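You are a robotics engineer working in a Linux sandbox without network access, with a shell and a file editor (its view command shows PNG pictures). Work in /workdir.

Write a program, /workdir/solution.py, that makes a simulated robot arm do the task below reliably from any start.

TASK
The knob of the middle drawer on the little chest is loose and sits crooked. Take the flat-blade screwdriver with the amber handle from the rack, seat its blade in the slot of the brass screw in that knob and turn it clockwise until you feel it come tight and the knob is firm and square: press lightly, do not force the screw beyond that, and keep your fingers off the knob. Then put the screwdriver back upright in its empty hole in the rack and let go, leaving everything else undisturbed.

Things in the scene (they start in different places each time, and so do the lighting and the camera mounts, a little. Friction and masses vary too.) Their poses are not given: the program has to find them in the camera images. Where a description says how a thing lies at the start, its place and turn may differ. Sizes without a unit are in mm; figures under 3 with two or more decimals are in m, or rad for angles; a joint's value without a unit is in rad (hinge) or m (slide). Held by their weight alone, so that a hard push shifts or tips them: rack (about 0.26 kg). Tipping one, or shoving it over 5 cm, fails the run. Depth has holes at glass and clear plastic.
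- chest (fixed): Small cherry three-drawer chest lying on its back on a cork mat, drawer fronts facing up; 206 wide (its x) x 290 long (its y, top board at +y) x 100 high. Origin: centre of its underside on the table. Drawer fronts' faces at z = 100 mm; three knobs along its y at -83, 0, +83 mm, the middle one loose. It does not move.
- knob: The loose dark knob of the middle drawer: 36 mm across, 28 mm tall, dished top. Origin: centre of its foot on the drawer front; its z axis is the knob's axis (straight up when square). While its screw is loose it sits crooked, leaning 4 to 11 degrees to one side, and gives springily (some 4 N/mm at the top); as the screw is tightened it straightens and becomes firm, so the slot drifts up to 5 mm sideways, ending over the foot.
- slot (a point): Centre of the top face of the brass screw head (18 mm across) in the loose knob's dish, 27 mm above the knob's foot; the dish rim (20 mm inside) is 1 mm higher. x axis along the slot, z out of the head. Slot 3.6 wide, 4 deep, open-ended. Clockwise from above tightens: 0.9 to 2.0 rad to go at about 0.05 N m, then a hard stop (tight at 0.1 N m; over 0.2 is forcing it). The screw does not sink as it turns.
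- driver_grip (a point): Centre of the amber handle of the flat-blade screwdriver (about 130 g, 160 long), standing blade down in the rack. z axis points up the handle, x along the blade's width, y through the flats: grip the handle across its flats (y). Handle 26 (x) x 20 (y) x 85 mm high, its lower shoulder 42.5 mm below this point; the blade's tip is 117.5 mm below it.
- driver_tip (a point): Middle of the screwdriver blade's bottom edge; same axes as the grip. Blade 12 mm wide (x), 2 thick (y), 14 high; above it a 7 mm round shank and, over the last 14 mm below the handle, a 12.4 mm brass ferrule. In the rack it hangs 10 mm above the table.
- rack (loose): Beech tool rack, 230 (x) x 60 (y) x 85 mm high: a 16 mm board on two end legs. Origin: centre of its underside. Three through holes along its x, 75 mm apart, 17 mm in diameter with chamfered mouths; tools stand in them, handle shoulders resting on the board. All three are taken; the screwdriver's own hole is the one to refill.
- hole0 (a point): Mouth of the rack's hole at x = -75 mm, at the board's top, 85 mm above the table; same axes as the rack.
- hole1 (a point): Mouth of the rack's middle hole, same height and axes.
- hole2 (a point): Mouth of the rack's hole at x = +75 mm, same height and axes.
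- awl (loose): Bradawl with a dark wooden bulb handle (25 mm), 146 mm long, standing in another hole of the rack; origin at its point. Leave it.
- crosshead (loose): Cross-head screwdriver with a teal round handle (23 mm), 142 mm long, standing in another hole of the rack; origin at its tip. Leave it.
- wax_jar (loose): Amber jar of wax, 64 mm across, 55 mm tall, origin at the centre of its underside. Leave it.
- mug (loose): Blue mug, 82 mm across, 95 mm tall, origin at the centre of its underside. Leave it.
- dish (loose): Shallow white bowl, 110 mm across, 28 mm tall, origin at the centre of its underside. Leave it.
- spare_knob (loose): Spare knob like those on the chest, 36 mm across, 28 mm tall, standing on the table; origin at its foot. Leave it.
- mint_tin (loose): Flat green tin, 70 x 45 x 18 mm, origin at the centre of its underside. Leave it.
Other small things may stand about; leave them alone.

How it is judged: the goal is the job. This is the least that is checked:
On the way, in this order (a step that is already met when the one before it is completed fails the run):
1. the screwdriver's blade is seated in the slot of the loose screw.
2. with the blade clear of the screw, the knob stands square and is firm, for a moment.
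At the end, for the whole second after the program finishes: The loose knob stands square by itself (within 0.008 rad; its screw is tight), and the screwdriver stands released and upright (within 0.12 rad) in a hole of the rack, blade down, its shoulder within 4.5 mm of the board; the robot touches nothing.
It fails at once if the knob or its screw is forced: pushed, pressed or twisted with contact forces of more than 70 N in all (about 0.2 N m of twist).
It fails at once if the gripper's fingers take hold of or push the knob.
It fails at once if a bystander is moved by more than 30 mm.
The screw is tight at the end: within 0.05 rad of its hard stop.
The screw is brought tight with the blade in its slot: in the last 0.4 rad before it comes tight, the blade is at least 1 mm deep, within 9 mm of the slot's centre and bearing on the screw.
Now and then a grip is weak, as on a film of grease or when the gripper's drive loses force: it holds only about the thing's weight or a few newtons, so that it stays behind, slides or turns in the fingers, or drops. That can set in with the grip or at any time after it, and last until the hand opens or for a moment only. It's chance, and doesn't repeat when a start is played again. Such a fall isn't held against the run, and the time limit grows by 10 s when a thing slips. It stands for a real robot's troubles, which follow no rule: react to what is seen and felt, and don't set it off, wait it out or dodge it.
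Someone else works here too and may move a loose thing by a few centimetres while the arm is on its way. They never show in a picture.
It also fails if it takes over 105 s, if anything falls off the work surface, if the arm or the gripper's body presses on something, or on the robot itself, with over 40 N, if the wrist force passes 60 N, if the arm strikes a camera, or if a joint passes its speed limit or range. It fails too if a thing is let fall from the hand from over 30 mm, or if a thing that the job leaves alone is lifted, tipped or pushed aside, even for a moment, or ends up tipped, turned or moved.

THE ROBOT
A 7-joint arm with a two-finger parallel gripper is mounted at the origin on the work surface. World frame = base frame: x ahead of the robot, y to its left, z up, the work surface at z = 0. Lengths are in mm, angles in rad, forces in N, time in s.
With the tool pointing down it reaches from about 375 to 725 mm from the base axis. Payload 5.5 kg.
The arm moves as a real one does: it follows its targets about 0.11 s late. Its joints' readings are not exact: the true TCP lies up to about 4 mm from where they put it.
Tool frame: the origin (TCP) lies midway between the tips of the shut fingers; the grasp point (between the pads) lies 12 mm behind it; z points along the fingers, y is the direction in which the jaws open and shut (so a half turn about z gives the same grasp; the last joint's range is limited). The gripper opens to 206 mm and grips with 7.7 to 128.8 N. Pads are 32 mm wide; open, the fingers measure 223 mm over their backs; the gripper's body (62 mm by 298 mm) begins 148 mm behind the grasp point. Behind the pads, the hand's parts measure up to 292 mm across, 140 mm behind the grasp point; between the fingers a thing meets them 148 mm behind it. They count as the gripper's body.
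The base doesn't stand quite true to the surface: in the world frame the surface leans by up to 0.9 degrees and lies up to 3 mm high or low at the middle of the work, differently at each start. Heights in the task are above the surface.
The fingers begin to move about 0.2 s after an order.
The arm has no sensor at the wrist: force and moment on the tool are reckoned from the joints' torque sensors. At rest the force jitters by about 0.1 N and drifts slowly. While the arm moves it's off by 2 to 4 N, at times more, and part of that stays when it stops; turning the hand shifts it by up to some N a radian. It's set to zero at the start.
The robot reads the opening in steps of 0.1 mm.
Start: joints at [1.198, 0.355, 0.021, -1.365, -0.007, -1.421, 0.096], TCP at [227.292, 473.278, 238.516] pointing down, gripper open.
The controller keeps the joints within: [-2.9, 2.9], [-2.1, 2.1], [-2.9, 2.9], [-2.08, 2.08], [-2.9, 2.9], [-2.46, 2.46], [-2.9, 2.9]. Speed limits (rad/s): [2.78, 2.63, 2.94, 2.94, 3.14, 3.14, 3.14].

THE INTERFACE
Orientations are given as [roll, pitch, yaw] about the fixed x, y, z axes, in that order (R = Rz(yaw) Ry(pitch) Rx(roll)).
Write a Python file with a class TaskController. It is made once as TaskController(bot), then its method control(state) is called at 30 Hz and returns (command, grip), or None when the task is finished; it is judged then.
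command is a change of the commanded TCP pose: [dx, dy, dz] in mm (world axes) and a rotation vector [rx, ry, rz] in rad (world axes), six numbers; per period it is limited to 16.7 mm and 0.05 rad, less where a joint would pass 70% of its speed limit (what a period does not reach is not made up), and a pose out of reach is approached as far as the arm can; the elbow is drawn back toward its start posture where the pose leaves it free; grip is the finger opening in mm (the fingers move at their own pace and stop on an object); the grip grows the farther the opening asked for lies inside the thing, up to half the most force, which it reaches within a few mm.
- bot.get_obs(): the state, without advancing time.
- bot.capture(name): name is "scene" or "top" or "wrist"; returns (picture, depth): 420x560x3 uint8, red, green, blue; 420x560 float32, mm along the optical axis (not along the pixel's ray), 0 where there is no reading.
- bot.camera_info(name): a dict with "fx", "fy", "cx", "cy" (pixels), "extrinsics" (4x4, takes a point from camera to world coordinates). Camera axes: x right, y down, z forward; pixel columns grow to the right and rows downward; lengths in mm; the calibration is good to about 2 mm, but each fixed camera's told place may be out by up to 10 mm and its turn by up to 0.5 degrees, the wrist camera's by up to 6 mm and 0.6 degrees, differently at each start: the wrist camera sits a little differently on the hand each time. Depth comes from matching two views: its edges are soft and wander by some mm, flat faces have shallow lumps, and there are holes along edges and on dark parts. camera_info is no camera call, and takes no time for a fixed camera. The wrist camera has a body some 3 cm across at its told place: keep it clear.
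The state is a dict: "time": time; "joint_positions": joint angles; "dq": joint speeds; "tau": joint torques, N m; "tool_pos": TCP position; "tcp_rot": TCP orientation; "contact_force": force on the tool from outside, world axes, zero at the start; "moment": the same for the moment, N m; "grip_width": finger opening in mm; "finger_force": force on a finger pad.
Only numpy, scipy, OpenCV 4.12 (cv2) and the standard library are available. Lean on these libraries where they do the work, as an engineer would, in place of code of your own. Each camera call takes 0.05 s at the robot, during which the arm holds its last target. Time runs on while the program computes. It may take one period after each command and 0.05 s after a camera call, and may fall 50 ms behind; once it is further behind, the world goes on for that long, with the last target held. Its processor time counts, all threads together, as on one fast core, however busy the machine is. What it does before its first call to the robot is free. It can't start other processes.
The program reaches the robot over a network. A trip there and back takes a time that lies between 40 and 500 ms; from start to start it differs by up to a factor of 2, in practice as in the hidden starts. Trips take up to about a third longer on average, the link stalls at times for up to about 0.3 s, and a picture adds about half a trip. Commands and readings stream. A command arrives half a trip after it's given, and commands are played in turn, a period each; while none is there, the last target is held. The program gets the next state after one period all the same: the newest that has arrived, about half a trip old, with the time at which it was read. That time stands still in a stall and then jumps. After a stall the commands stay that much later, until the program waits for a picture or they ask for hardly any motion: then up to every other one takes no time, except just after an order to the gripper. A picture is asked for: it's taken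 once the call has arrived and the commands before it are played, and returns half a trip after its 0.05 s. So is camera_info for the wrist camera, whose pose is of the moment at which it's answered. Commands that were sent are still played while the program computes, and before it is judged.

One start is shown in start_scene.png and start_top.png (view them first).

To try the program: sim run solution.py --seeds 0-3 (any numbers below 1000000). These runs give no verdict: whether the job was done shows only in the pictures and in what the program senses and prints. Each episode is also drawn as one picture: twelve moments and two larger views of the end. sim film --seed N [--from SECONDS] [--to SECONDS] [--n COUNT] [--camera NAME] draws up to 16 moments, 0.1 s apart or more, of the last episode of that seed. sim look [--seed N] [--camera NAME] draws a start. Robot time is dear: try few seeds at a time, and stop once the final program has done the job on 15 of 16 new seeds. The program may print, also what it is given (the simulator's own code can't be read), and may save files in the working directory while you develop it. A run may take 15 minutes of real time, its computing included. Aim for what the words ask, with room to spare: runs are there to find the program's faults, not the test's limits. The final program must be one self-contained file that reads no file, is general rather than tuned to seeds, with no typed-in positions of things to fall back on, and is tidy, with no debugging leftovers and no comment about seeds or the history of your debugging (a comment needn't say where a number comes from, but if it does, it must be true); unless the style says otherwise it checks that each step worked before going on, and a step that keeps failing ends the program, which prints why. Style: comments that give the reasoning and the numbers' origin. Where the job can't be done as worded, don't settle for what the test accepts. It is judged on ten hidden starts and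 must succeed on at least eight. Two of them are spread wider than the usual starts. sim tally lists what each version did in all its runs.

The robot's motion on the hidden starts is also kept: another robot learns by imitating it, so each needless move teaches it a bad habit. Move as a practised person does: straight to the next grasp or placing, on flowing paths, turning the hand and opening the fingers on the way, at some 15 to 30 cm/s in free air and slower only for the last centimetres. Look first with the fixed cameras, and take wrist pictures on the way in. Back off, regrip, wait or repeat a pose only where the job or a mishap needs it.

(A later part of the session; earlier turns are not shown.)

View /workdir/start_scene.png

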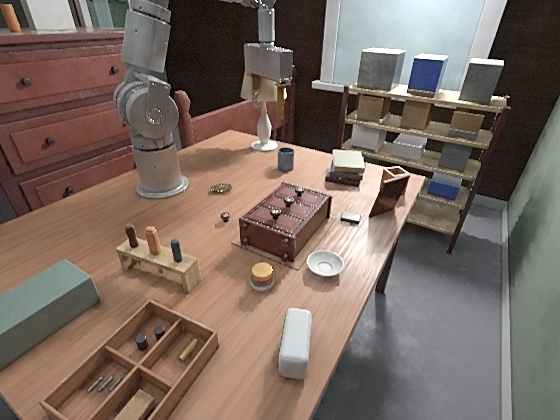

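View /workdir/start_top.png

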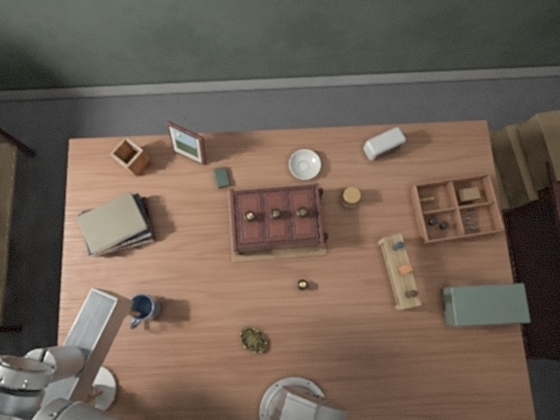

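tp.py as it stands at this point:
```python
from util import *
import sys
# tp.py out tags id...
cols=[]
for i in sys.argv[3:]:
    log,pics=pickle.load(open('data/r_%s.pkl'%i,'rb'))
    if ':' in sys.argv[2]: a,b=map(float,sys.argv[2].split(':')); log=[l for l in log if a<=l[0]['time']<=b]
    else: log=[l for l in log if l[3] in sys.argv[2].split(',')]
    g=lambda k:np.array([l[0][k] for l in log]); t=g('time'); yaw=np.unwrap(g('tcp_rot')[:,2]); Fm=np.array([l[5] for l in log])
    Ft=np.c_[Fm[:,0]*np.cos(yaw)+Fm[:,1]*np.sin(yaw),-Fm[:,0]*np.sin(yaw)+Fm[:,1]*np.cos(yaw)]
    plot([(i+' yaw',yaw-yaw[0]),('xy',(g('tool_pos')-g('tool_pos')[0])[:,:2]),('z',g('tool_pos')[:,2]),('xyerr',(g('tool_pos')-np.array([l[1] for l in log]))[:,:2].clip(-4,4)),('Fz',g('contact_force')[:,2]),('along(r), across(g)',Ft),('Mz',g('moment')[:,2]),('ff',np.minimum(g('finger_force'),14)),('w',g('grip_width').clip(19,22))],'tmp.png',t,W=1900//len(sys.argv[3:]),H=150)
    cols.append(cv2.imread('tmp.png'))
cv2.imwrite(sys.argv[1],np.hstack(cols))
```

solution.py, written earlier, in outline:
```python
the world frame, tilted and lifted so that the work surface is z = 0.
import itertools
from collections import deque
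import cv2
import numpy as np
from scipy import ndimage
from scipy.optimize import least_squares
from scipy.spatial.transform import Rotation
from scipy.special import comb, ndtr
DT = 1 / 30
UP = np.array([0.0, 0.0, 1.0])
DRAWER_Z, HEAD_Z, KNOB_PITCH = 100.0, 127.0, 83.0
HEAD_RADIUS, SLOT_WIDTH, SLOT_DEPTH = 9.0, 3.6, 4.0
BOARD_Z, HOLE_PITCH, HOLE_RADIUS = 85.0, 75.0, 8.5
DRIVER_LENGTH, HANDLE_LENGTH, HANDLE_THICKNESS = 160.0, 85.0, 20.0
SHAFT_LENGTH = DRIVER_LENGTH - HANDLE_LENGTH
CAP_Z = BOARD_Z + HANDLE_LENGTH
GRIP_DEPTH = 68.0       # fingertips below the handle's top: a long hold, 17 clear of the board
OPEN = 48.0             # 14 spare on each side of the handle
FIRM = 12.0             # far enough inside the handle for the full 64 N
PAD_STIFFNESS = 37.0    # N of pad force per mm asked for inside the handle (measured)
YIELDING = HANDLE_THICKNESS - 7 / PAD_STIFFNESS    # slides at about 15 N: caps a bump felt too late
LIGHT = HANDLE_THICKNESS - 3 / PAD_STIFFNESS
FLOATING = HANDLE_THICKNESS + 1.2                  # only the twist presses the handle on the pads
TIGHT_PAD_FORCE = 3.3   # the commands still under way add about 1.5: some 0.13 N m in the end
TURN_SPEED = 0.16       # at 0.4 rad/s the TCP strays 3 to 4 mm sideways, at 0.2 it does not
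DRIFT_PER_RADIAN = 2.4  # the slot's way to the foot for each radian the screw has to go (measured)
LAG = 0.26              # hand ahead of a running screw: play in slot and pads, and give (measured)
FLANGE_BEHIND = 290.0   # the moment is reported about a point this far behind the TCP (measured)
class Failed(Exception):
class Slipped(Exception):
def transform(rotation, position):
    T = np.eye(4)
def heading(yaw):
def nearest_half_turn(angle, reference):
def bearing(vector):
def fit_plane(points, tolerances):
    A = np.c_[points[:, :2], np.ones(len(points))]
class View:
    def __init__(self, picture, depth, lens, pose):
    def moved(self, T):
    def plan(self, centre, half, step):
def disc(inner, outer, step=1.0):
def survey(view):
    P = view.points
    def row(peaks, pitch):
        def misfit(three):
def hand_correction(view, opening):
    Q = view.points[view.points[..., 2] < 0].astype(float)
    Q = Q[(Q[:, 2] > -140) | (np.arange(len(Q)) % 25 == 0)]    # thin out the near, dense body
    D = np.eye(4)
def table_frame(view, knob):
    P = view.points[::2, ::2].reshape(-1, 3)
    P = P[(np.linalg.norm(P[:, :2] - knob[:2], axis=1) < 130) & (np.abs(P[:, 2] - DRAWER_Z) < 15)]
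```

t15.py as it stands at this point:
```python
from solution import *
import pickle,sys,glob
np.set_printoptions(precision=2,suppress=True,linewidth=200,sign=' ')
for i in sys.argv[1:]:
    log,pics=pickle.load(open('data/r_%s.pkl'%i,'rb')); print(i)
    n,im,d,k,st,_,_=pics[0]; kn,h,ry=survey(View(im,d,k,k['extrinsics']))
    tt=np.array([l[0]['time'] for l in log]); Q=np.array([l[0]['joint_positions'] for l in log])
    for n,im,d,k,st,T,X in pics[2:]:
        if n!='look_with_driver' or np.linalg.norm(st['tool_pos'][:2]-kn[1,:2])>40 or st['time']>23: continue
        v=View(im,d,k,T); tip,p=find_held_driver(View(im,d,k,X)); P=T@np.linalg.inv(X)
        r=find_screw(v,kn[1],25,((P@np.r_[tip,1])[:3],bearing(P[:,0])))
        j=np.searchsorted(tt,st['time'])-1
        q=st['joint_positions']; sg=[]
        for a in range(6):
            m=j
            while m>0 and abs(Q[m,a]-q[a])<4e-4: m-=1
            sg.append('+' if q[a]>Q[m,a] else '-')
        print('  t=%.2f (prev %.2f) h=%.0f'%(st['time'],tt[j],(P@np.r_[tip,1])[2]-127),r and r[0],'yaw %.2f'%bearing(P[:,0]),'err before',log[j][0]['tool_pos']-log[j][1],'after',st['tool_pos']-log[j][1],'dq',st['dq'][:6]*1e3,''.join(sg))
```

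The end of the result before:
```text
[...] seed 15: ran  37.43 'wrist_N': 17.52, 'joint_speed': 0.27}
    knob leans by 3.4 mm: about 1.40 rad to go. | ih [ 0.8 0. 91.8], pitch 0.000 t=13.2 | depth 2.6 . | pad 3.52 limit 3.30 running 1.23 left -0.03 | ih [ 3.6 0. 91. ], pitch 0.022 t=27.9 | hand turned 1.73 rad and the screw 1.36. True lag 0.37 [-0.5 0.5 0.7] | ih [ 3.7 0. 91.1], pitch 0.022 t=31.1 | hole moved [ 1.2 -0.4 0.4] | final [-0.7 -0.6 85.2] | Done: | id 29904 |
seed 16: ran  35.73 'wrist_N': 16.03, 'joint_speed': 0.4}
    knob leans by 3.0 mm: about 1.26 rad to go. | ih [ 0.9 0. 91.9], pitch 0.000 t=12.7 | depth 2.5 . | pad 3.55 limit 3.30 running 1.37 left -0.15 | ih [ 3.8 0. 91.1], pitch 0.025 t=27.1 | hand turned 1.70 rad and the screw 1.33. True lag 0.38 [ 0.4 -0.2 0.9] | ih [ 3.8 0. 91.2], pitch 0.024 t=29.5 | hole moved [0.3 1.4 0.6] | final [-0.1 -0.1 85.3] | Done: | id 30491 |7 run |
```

```bash
cd /workdir; python3 tp.py a.png 23:43 29624; sed -i 's/or st\[.time.\]>23//' t15.py;  OMP_NUM_THREADS=1 python3 t15.py 29624; python3 - <<'E'
from solution import *
import pickle
log,pics=pickle.load(open('data/r_29624.pkl','rb'))
cv2.imwrite('v.png',np.hstack([cv2.resize(p[1][170:230,255:315,::-1],None,fx=6,fy=6,interpolation=cv2.INTER_CUBIC) for p in pics if p[0]=='look_with_driver'][:5]))
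E
```

View /workdir/a.png

View /workdir/v.png

```text
29624
  t=12.58 (prev 12.38) h=25 [ 466.94  100.98  125.71] yaw 2.30 err before [ 0.33  0.15  4.21] after [ 0.17  0.18  1.08] dq [ 37.94  14.09 -47.55  -9.18   6.26  16.17] ++--++
  t=28.62 (prev 28.35) h=46 [ 464.23   98.76  125.78] yaw 0.35 err before [ 2.33  1.1   2.25] after [-0.06  0.61  0.36] dq [-10.72  -0.67   9.34  -0.36  -3.52   0.24] --+---
  t=30.20 (prev 29.99) h=24 [ 464.05   98.75  125.31] yaw 0.65 err before [ 0.3  -0.4   4.17] after [ 0.17 -0.08  1.07] dq [  4.01   5.18  -3.81 -21.11   0.01  15.6 ] ++---+
  t=34.90 (prev 34.60) h=24 [ 463.8    97.84  124.57] yaw 0.65 err before [ 0.61  0.78  7.23] after [ 0.38 -0.49  1.31] dq [ -0.16  13.53 -14.53 -22.12  -0.11  16.35] -+---+
  t=39.61 (prev 39.40) h=24 [ 463.84   98.01  124.6 ] yaw 0.65 err before [ 0.67  0.73  5.46] after [ 0.34 -0.74  1.19] dq [ -0.06  10.06 -12.14 -21.57   0.32  15.6 ] -+---+
```

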